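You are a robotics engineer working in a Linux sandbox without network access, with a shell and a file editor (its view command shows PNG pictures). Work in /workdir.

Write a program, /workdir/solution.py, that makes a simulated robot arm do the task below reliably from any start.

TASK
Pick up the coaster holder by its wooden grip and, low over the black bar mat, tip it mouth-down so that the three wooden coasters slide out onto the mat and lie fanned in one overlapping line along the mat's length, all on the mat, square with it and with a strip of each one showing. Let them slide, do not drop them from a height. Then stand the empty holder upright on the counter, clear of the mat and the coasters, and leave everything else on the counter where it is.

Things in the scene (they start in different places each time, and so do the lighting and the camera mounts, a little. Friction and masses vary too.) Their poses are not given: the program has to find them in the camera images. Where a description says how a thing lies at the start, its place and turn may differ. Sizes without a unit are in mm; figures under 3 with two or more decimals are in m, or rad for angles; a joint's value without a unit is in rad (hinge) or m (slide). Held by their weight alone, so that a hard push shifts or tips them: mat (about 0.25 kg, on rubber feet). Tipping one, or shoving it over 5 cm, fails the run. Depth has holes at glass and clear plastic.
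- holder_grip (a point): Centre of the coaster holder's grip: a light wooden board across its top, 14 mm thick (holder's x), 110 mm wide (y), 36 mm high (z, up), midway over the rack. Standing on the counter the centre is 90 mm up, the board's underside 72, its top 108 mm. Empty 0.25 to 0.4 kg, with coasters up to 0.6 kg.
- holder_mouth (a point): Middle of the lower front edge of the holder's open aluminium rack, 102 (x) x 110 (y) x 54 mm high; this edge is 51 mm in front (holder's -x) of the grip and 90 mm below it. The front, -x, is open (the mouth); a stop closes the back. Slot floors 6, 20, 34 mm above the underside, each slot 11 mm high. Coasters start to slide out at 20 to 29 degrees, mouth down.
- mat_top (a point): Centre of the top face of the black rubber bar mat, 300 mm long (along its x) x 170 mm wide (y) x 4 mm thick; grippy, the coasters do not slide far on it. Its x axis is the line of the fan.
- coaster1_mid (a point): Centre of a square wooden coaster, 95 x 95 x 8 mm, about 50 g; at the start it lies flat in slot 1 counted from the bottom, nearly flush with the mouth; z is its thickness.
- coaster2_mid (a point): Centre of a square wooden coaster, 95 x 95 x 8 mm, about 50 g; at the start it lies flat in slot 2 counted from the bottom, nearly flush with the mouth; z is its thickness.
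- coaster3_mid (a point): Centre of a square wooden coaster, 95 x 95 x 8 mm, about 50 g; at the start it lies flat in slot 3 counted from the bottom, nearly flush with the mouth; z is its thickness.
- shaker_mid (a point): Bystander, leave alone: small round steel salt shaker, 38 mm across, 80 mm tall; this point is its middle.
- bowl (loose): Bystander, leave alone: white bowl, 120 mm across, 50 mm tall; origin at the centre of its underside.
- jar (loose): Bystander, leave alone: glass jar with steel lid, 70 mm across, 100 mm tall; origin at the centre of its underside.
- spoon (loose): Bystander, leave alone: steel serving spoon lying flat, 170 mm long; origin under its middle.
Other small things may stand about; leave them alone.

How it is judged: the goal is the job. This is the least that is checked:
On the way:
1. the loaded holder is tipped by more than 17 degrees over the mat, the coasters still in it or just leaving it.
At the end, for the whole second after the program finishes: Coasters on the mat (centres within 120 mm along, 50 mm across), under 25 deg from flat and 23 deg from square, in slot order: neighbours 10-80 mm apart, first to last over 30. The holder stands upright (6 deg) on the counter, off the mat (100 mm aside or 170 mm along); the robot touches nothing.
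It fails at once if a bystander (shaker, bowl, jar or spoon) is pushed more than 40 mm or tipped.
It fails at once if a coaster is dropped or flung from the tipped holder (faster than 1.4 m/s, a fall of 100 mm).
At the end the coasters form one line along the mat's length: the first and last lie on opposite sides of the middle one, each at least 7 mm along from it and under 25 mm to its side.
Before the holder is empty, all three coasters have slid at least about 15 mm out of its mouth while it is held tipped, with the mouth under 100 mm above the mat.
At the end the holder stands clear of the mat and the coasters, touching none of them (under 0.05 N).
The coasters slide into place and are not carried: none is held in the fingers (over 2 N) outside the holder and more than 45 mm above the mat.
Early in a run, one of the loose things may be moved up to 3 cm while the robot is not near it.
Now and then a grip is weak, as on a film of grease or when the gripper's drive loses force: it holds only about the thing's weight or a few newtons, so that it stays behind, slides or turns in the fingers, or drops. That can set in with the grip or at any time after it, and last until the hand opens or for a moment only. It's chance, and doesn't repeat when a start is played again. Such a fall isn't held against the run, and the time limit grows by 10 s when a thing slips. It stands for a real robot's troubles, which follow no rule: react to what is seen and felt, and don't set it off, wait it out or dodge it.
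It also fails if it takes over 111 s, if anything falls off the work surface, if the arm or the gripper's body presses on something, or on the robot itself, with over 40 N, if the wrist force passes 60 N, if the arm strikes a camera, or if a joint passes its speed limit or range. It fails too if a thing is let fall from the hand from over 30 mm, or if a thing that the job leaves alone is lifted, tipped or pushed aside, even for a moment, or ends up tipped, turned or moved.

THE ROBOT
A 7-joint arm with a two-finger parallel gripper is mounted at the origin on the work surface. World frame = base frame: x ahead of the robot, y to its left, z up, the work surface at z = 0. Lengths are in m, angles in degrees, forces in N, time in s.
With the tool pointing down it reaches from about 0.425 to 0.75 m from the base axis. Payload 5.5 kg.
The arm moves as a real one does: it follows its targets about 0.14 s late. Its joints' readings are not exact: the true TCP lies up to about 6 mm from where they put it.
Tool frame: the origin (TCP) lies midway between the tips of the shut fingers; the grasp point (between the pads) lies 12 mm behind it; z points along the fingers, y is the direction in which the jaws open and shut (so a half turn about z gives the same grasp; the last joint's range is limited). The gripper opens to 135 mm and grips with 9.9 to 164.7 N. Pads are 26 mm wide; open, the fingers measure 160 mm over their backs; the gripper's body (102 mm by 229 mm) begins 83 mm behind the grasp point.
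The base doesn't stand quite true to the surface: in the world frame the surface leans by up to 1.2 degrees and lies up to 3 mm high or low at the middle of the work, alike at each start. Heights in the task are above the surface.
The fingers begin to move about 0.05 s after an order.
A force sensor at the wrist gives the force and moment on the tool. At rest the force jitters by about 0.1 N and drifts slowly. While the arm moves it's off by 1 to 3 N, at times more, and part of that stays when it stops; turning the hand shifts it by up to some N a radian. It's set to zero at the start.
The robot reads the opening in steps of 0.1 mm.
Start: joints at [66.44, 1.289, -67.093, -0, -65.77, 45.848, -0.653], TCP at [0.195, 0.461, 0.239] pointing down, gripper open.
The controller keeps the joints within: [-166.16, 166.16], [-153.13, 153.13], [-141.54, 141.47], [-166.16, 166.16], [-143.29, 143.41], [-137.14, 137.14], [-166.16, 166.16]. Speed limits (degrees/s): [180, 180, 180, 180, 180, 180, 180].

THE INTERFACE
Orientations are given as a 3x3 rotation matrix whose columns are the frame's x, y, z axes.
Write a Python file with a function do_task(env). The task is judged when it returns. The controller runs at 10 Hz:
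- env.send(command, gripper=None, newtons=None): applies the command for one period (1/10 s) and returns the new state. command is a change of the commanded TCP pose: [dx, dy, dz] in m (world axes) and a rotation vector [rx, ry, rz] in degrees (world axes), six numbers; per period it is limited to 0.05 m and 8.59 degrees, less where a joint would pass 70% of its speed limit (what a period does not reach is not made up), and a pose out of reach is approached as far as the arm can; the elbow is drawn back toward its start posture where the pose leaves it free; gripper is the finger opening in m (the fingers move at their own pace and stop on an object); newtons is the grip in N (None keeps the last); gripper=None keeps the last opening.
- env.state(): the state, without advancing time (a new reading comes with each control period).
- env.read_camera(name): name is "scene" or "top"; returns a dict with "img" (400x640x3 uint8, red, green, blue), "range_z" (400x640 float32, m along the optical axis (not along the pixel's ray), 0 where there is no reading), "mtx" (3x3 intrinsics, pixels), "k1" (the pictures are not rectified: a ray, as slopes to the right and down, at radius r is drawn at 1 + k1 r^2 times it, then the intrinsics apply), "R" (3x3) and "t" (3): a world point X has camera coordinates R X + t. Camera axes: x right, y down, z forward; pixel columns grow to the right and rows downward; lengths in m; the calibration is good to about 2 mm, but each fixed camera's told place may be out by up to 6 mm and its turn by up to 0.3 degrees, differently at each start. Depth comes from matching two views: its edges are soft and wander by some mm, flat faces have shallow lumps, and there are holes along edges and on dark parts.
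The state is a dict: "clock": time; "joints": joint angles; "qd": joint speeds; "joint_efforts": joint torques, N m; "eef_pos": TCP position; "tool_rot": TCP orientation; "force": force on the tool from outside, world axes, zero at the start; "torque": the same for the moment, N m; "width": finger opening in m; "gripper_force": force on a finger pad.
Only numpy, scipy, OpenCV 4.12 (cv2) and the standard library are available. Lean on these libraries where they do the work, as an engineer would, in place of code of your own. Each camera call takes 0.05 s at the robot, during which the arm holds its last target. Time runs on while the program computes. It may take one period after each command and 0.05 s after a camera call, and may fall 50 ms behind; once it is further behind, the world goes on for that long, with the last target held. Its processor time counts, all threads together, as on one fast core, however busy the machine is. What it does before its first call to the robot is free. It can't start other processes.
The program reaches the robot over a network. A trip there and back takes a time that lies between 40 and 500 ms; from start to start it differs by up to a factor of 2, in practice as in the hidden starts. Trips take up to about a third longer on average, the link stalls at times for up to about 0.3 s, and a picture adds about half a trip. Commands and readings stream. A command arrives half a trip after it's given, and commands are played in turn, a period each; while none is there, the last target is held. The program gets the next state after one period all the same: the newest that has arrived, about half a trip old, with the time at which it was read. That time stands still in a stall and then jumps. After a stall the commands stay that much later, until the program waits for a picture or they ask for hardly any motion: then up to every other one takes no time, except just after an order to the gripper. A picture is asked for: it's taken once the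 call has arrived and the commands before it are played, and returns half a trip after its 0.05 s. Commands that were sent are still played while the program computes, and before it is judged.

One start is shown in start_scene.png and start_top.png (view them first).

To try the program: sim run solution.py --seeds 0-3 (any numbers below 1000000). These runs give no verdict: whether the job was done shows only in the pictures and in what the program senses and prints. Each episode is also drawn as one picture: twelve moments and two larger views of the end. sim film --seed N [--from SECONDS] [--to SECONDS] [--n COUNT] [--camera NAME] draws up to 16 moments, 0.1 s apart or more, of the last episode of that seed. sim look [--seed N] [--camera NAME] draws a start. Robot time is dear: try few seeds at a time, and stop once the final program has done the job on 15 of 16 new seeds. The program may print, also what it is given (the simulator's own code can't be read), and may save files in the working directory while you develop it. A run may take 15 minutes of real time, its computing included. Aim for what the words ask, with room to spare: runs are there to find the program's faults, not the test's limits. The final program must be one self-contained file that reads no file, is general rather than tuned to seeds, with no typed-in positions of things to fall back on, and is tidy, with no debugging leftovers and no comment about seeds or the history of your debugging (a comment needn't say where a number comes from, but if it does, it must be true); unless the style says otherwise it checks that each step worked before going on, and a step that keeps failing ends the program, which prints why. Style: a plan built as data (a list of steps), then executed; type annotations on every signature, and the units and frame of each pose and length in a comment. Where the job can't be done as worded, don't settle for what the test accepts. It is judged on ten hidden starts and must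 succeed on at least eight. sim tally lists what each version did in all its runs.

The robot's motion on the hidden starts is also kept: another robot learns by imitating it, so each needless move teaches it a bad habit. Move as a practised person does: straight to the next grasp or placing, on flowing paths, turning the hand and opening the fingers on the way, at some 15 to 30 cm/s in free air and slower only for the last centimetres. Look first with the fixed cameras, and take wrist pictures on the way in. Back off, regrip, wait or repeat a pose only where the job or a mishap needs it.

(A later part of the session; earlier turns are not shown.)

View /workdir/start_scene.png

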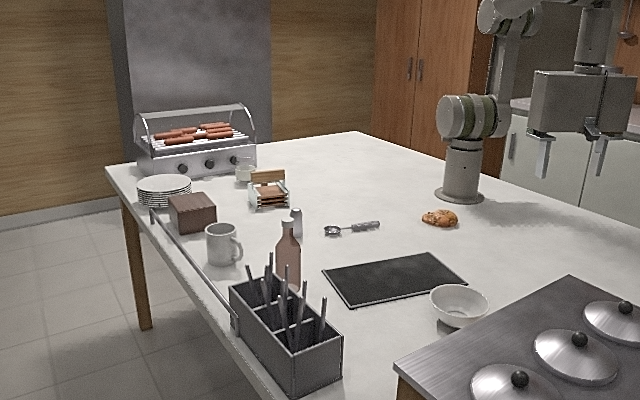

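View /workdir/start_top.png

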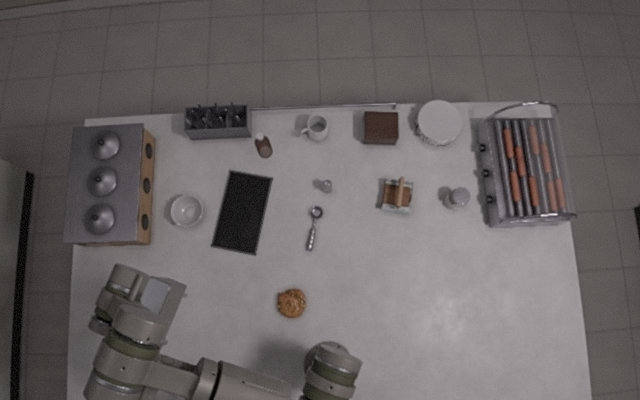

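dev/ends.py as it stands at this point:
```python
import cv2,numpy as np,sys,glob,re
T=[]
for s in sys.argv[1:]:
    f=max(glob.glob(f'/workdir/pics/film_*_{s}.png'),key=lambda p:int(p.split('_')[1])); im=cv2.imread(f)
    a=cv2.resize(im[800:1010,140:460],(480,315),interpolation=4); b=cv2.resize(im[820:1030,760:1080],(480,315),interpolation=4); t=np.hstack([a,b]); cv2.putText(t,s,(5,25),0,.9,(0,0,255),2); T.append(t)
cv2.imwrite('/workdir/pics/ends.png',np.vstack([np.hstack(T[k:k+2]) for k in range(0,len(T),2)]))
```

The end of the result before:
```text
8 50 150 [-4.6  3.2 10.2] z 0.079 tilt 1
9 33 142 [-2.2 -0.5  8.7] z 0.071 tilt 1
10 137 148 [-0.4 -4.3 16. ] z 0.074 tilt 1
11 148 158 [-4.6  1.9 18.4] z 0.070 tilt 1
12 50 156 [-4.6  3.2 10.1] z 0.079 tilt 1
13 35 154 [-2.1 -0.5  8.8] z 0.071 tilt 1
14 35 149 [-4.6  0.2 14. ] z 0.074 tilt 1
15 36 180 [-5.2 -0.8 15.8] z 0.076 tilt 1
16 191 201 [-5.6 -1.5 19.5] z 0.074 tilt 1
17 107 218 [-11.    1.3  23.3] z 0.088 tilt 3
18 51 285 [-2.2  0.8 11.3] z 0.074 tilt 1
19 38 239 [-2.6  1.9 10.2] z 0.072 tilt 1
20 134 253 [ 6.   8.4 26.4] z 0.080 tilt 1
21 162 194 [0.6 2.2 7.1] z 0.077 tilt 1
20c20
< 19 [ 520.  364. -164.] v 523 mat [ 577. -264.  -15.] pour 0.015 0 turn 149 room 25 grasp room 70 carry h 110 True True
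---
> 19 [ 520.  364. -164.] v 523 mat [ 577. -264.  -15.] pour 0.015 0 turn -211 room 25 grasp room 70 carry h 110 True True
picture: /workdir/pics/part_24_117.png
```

```bash
cd /workdir && awk 'length>105' solution.py; md5sum solution.py; sim run solution.py --seeds 120-123 --film 2>&1 | grep -v drawn; python3 dev/ends.py 120 121 122 123
```

View /workdir/pics/ends.png

```text
0f1d092267167e60d1ec5223c7ffb445  solution.py
seed 120: ran (21.49 s, 0.27 s of it while the program computed)
  peaks (forces smoothed over 0.04 s; joint_speed as a share of its limit): {'wrist_N': 11.84, 'joint_speed': 0.38}
  printed:
    Done: the coasters cover 150 x 104 mm, 33 mm inside the mat's edge. The holder stands clear.
seed 121: ran (20.28 s, 0.29 s of it while the program computed)
  peaks (forces smoothed over 0.04 s; joint_speed as a share of its limit): {'wrist_N': 8.25, 'joint_speed': 0.28}
  printed:
    Done: the coasters cover 160 x 100 mm, 31 mm inside the mat's edge. The holder stands clear.
seed 122: ran (20.97 s, 0.38 s of it while the program computed)
  peaks (forces smoothed over 0.04 s; joint_speed as a share of its limit): {'wrist_N': 6.62, 'joint_speed': 0.3}
  printed:
    Done: the coasters cover 172 x 102 mm, 33 mm inside the mat's edge. The holder stands clear.
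seed 123: ran (19.18 s, 0.33 s of it while the program computed)
  peaks (forces smoothed over 0.04 s; joint_speed as a share of its limit): {'wrist_N': 6.85, 'joint_speed': 0.34}
  printed:
    Done: the coasters cover 160 x 100 mm, 33 mm inside the mat's edge. The holder stands clear.
4 run
```

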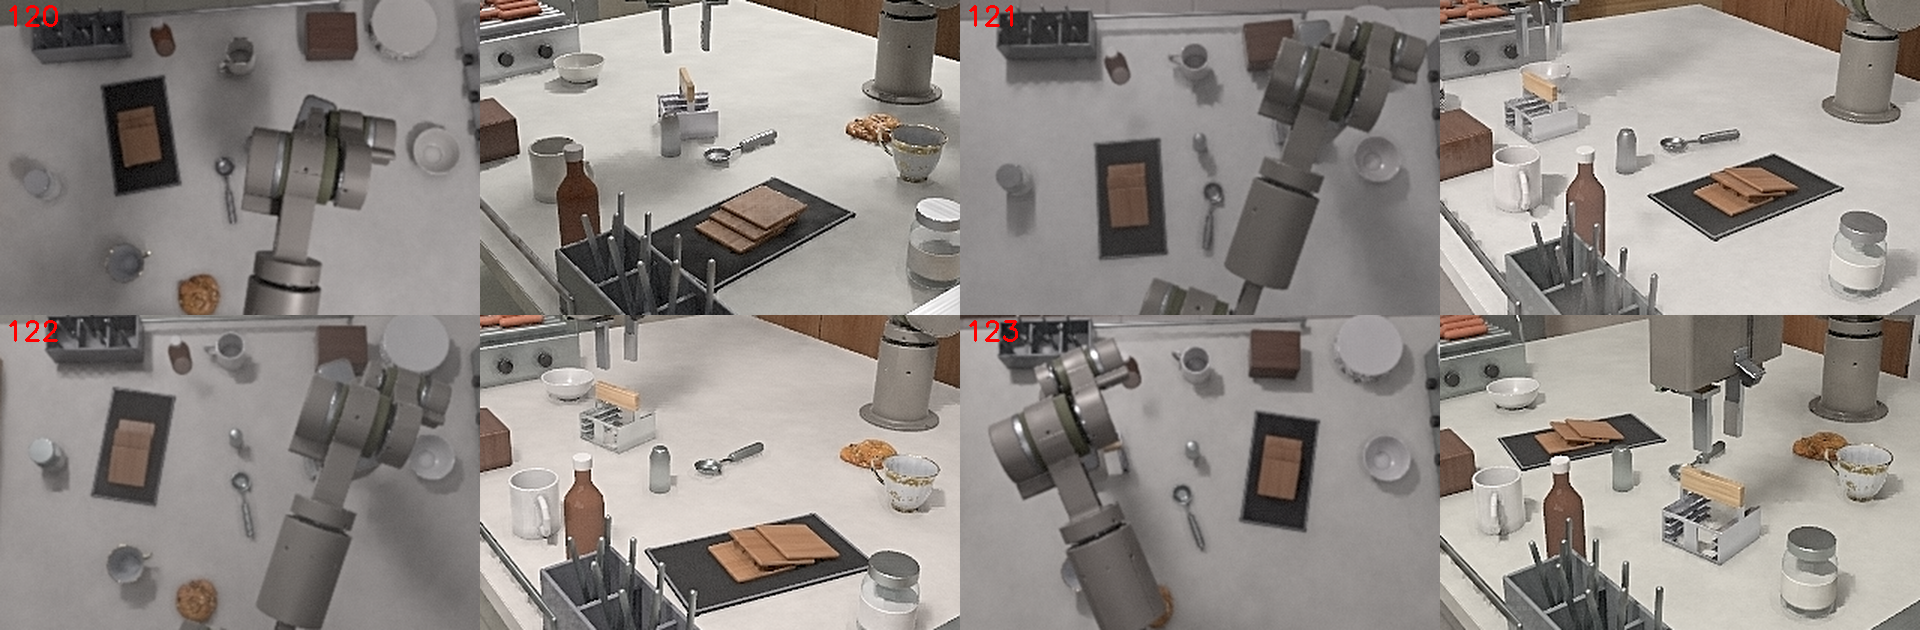

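```bash
cd /workdir && sim run solution.py --seeds 124-129 --film 2>&1 | grep -v drawn; python3 dev/ends.py 124 125 126 127 128 129
```

View /workdir/pics/ends.png

```text
seed 124: ran (33.71 s, 0.34 s of it while the program computed)
  peaks (forces smoothed over 0.04 s; joint_speed as a share of its limit): {'wrist_N': 6.84, 'joint_speed': 0.23}
  printed:
    'carry' failed: the holder slipped out of the fingers. Recovering.
    'carry' failed: the holder slipped out of the fingers. Recovering.
    Done: the coasters cover 182 x 100 mm, 35 mm inside the mat's edge. The holder stands clear.
seed 125: ran (20.03 s, 0.33 s of it while the program computed)
  peaks (forces smoothed over 0.04 s; joint_speed as a share of its limit): {'wrist_N': 7.97, 'joint_speed': 0.35}
  printed:
    Done: the coasters cover 146 x 102 mm, 33 mm inside the mat's edge. The holder stands clear.
seed 126: ran (26.86 s, 0.17 s of it while the program computed)
  peaks (forces smoothed over 0.04 s; joint_speed as a share of its limit): {'wrist_N': 19.28, 'joint_speed': 0.31}
  printed:
    'grasp' failed: the fingers did not get a firm hold of the board. Recovering.
    Done: the coasters cover 164 x 102 mm, 33 mm inside the mat's edge. The holder stands clear.
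seed 127: ran (18.28 s, 0.25 s of it while the program computed)
  peaks (forces smoothed over 0.04 s; joint_speed as a share of its limit): {'wrist_N': 6.46, 'joint_speed': 0.29}
  printed:
    Done: the coasters cover 154 x 104 mm, 29 mm inside the mat's edge. The holder stands clear.
seed 128: ran (19.68 s, 0.25 s of it while the program computed)
  peaks (forces smoothed over 0.04 s; joint_speed as a share of its limit): {'wrist_N': 6.53, 'joint_speed': 0.31}
  printed:
    Done: the coasters cover 148 x 104 mm, 31 mm inside the mat's edge. The holder stands clear.
seed 129: ran (18.82 s, 0.28 s of it while the program computed)
  peaks (forces smoothed over 0.04 s; joint_speed as a share of its limit): {'wrist_N': 22.91, 'joint_speed': 0.41}
  printed:
    Done: the coasters cover 148 x 102 mm, 35 mm inside the mat's edge. The holder stands clear.
6 run
```

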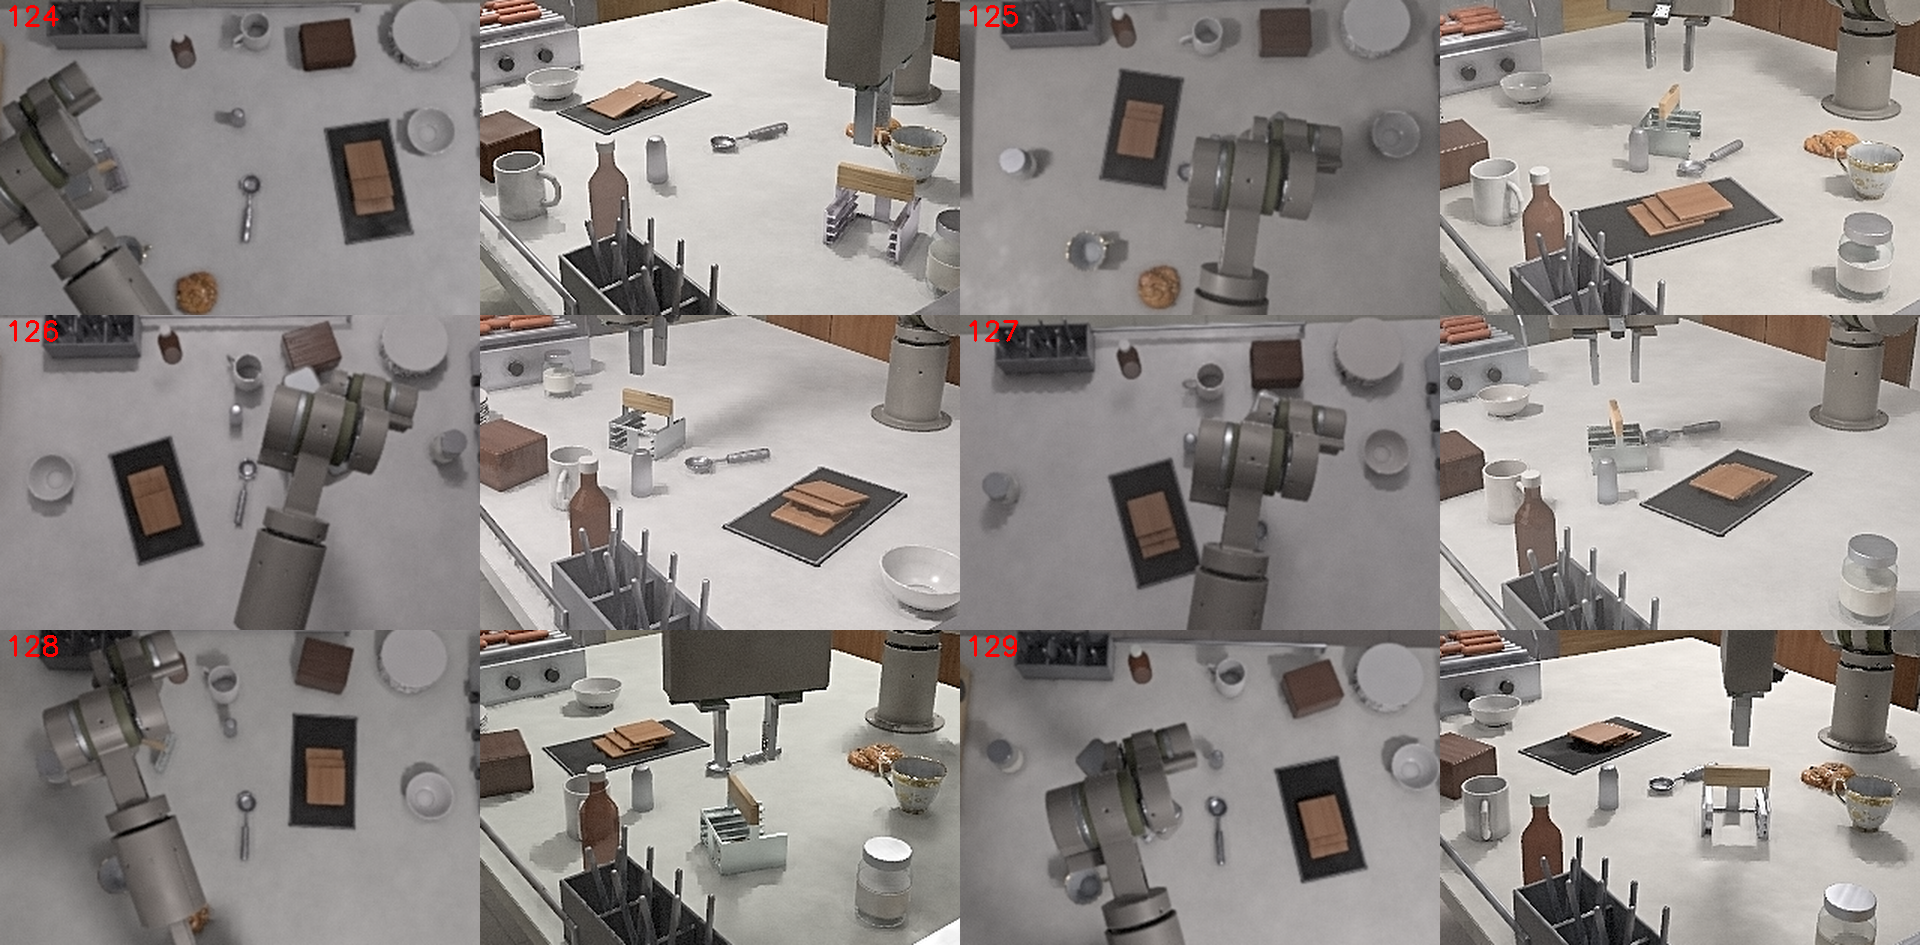

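```bash
cd /workdir && cp $(sim film --seed 124 --from 4 --to 19 --n 16 | awk '{print $NF}') pics/z4.png; cp $(sim film --seed 126 --from 5 --to 14 --n 16 | awk '{print $NF}') pics/z5.png; sim tally | tail -1
```

View /workdir/pics/z4.png

View /workdir/pics/z5.png

```text
version 19, solution.py as it stands: 10 runs, on seeds 120-129; peak wrist force 23 N, highest fall 6 mm, largest shift of a thing to be left alone 0 mm
```

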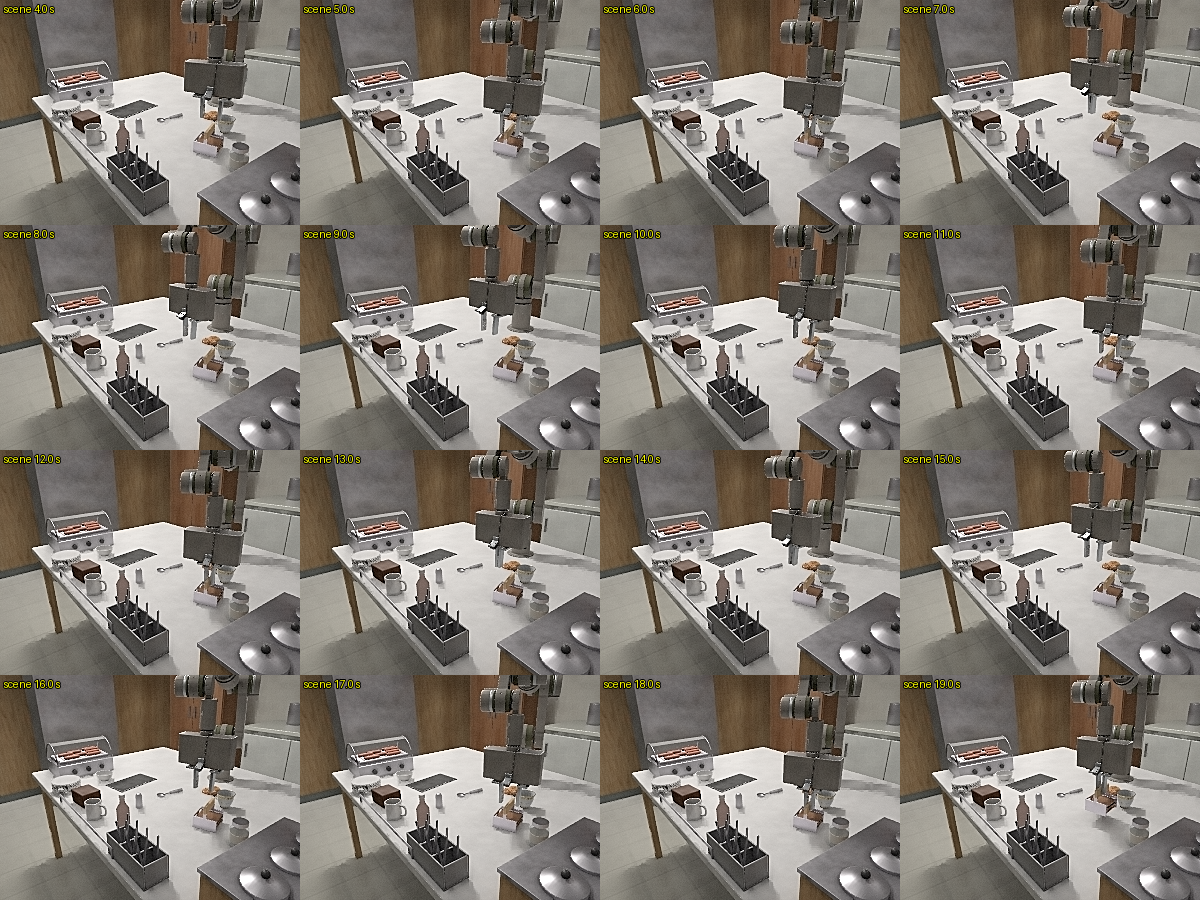

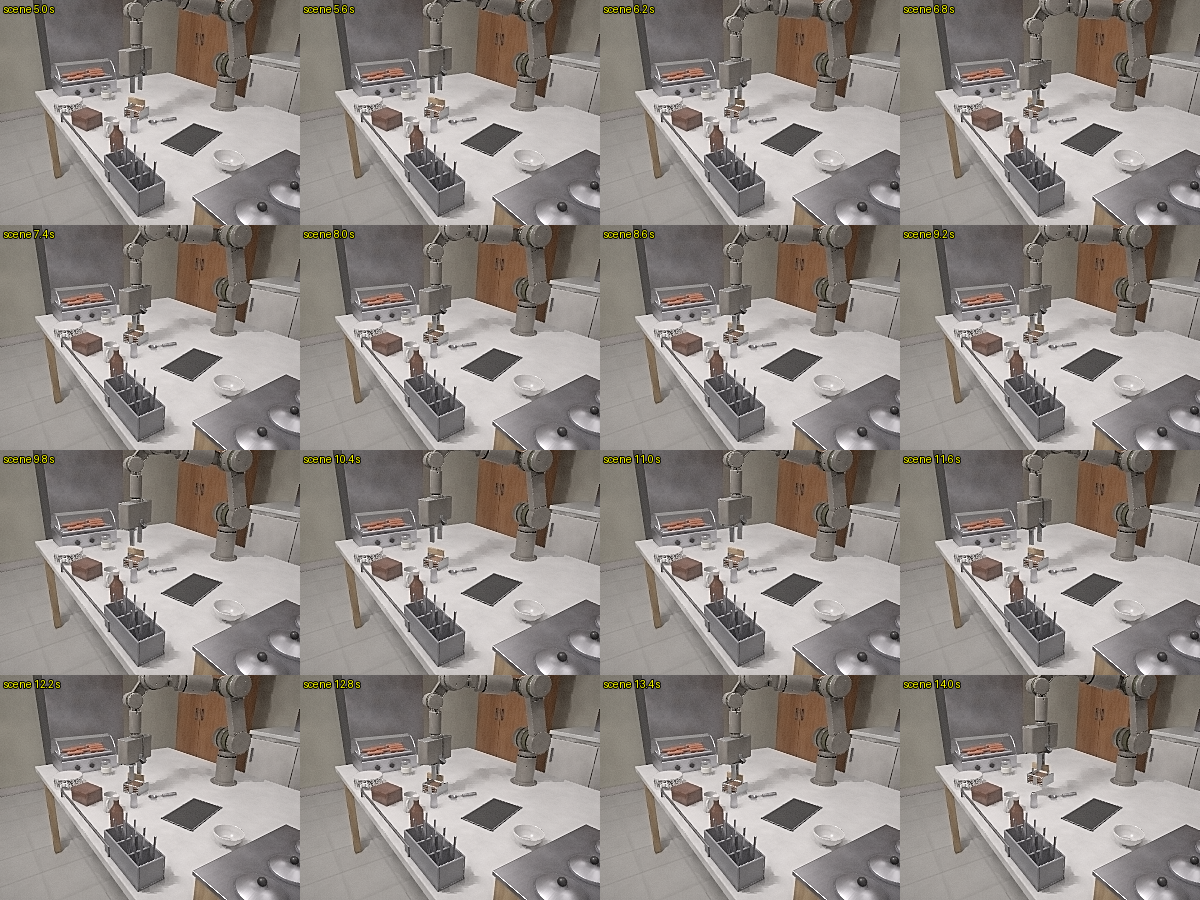

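```bash
cd /workdir && cat solution.py dev/wrap.py > dev/run.py && sim run dev/run.py --seeds 124 2>&1 | tail -12; sim run solution.py --seeds 130-135 --film 2>&1 | grep -v drawn; python3 dev/ends.py 130 131 132 133 134 135
```

View /workdir/pics/ends.png

```text
seed 124: ran (22.97 s, 0.15 s of it while the program computed)
  peaks (forces smoothed over 0.04 s; joint_speed as a share of its limit): {'wrist_N': 7.01, 'joint_speed': 0.22}
  printed:
      aim [-0.2 -0.3  0.   0.1  0.   0. ] qd 1.3 z -1.2 votes 296 prior 286
      inspect [ 7.9 13.7 -0.3  0.   0.   2.5] qd 0.2 z 36.2 votes 180 prior 291
      check holder [ 2.1 21.7  0.   1.4  0.   0. ] qd 0.5 z -1.4 votes 134 prior 236
      check holder [-5.5 -1.2  0.   4.4  0.   0. ] qd 0.0 z -2.0 votes 129 prior 236
    Done: the coasters cover 182 x 100 mm, 33 mm inside the mat's edge. The holder stands clear.
    log 22 | survey 1.2, approach 2.8, aim 3.5, grasp 5.3, carry 8.6, inspect 9.6, tip 13.4, bring back 17.2, check fan 17.9, settle 17.9, release 19.1, check holder 20.4
     shift 0.0 turn 3 room 90 [ 503.4 -302.5    4.     8.5    0.     0. ]
seed 124 drawn, picture: /workdir/pics/film_90_124.png
1 run
seed 130: ran (19.23 s, 0.21 s of it while the program computed)
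  peaks (forces smoothed over 0.04 s; joint_speed as a share of its limit): {'wrist_N': 10.37, 'joint_speed': 0.32}
  printed:
    Done: the coasters cover 152 x 102 mm, 35 mm inside the mat's edge. The holder stands clear.
seed 131: ran (20.17 s, 0.18 s of it while the program computed)
  peaks (forces smoothed over 0.04 s; joint_speed as a share of its limit): {'wrist_N': 6.02, 'joint_speed': 0.33}
  printed:
    Done: the coasters cover 168 x 102 mm, 33 mm inside the mat's edge. The holder stands clear.
seed 132: ran (19.34 s, 0.28 s of it while the program computed)
  peaks (forces smoothed over 0.04 s; joint_speed as a share of its limit): {'wrist_N': 6.76, 'joint_speed': 0.41}
  printed:
    Done: the coasters cover 172 x 106 mm, 29 mm inside the mat's edge. The holder stands clear.
seed 133: ran (19.28 s, 0.23 s of it while the program computed)
  peaks (forces smoothed over 0.04 s; joint_speed as a share of its limit): {'wrist_N': 8.06, 'joint_speed': 0.42}
  printed:
    Done: the coasters cover 150 x 102 mm, 33 mm inside the mat's edge. The holder stands clear.
seed 134: ran (19.13 s, 0.3 s of it while the program computed)
  peaks (forces smoothed over 0.04 s; joint_speed as a share of its limit): {'wrist_N': 7.65, 'joint_speed': 0.37}
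  printed:
    Done: the coasters cover 162 x 102 mm, 10 mm inside the mat's edge. The holder stands clear.
seed 135: ran (22.81 s, 0.27 s of it while the program computed)
  peaks (forces smoothed over 0.04 s; joint_speed as a share of its limit): {'wrist_N': 7.58, 'joint_speed': 0.35}
  printed:
    Done: the coasters cover 146 x 98 mm, 35 mm inside the mat's edge. The holder stands clear.
6 run
```

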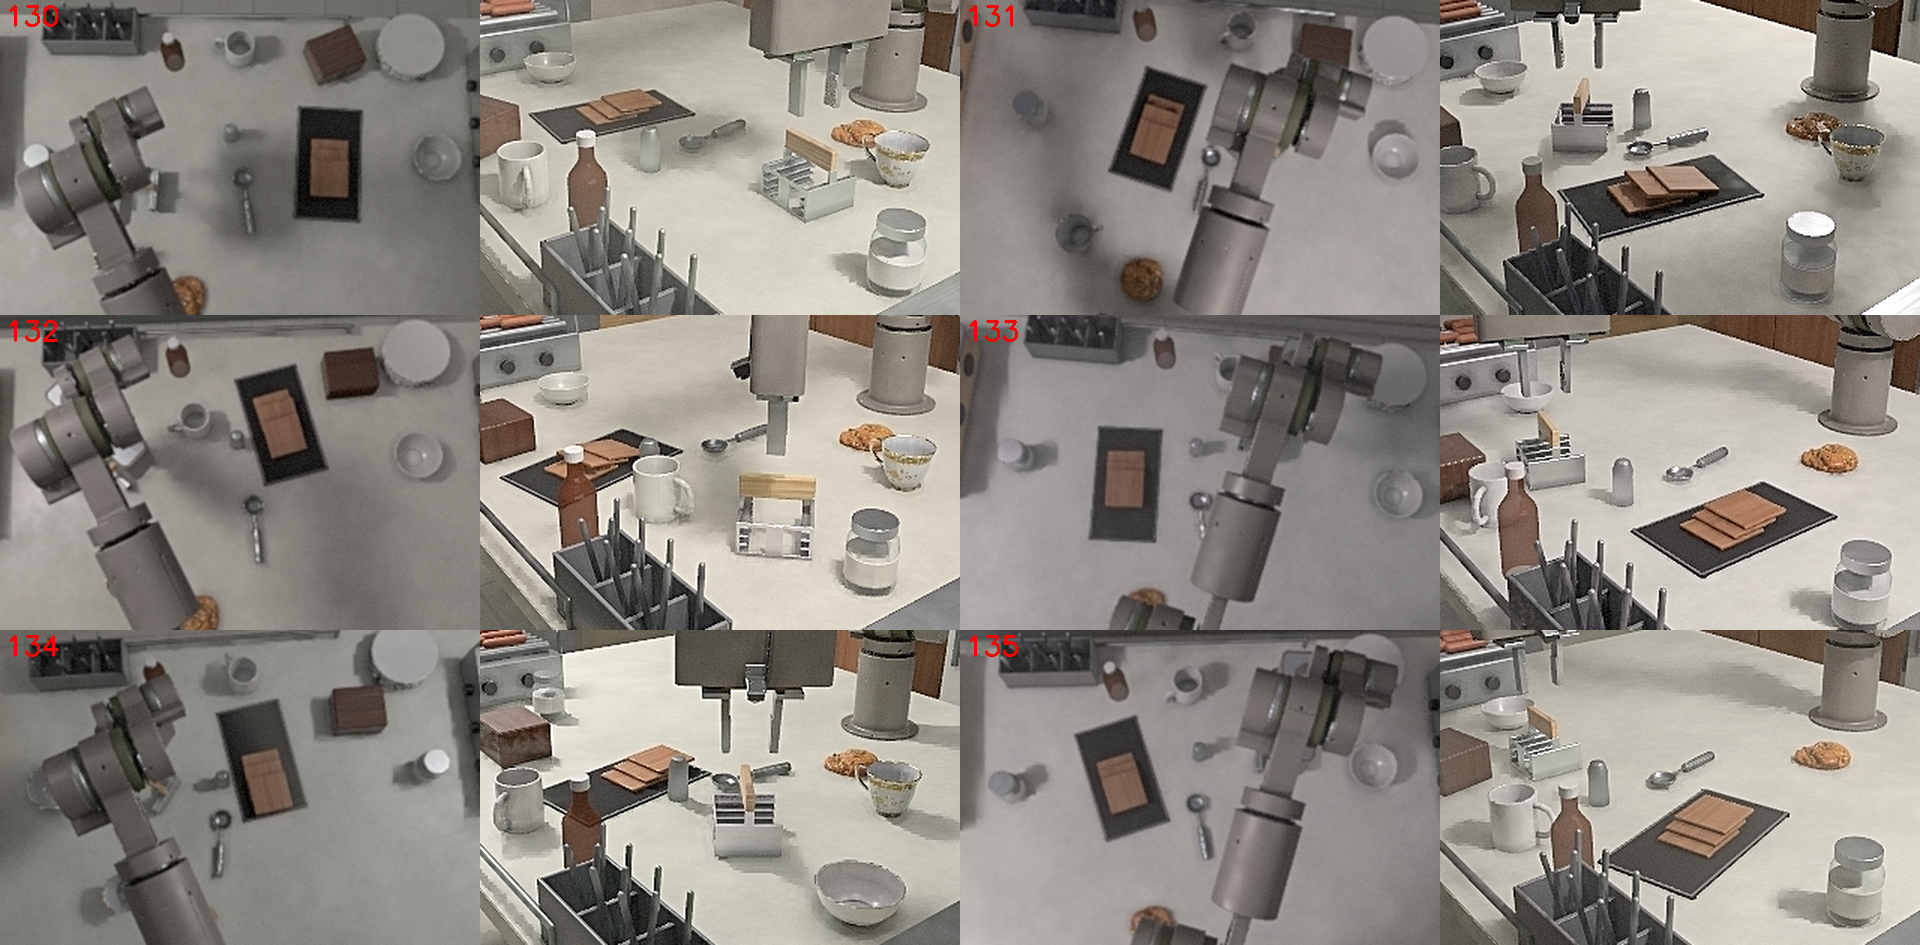

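```bash
cd /workdir && md5sum solution.py; sim tally | tail -7; grep -nE "print\(|open\(|pickle|seed|debug|TODO" solution.py; python3 - <<'EOF'
import ast
t=ast.parse(open('solution.py').read())
print([f.name for f in ast.walk(t) if isinstance(f,ast.FunctionDef) and (f.returns is None or any(a.annotation is None and a.arg!='self' for a in f.args.args))])
EOF
```

```text
0f1d092267167e60d1ec5223c7ffb445  solution.py
version 14, dev/fault.py: 1 runs, on seeds 22; peak wrist force 28 N, highest fall 9 mm, largest shift of a thing to be left alone 0 mm
version 15, solution.py: 10 runs, on seeds 100-109; peak wrist force 21 N, highest fall 6 mm, largest shift of a thing to be left alone 0 mm
version 16, solution.py: 5 runs, on seeds 105,110-113; peak wrist force 10 N, highest fall 5 mm, largest shift of a thing to be left alone 0 mm
version 17, dev/run.py: 1 runs, on seeds 111; peak wrist force 7 N, highest fall 4 mm, largest shift of a thing to be left alone 0 mm
version 18, solution.py: 5 runs, on seeds 111,114-117; peak wrist force 22 N, highest fall 6 mm, largest shift of a thing to be left alone 0 mm
version 19, solution.py as it stands: 16 runs, on seeds 120-135; peak wrist force 23 N, highest fall 6 mm, largest shift of a thing to be left alone 0 mm
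version 20, dev/run.py: 1 runs, on seeds 124; peak wrist force 7 N, highest fall 3 mm, largest shift of a thing to be left alone 0 mm
1156:            print(f"Giving up at '{name}': {reason}.")
1161:                print(f"Giving up: '{name}' failed {MAX_FAILURES} times, last because {mishap}.")
1163:            print(f"'{name}' failed: {mishap}. Recovering.")
1167:    print(f"{'Done' if job.fanned else 'The fan is not as asked'}: {job.fan}. The holder stands clear.")
[]
```

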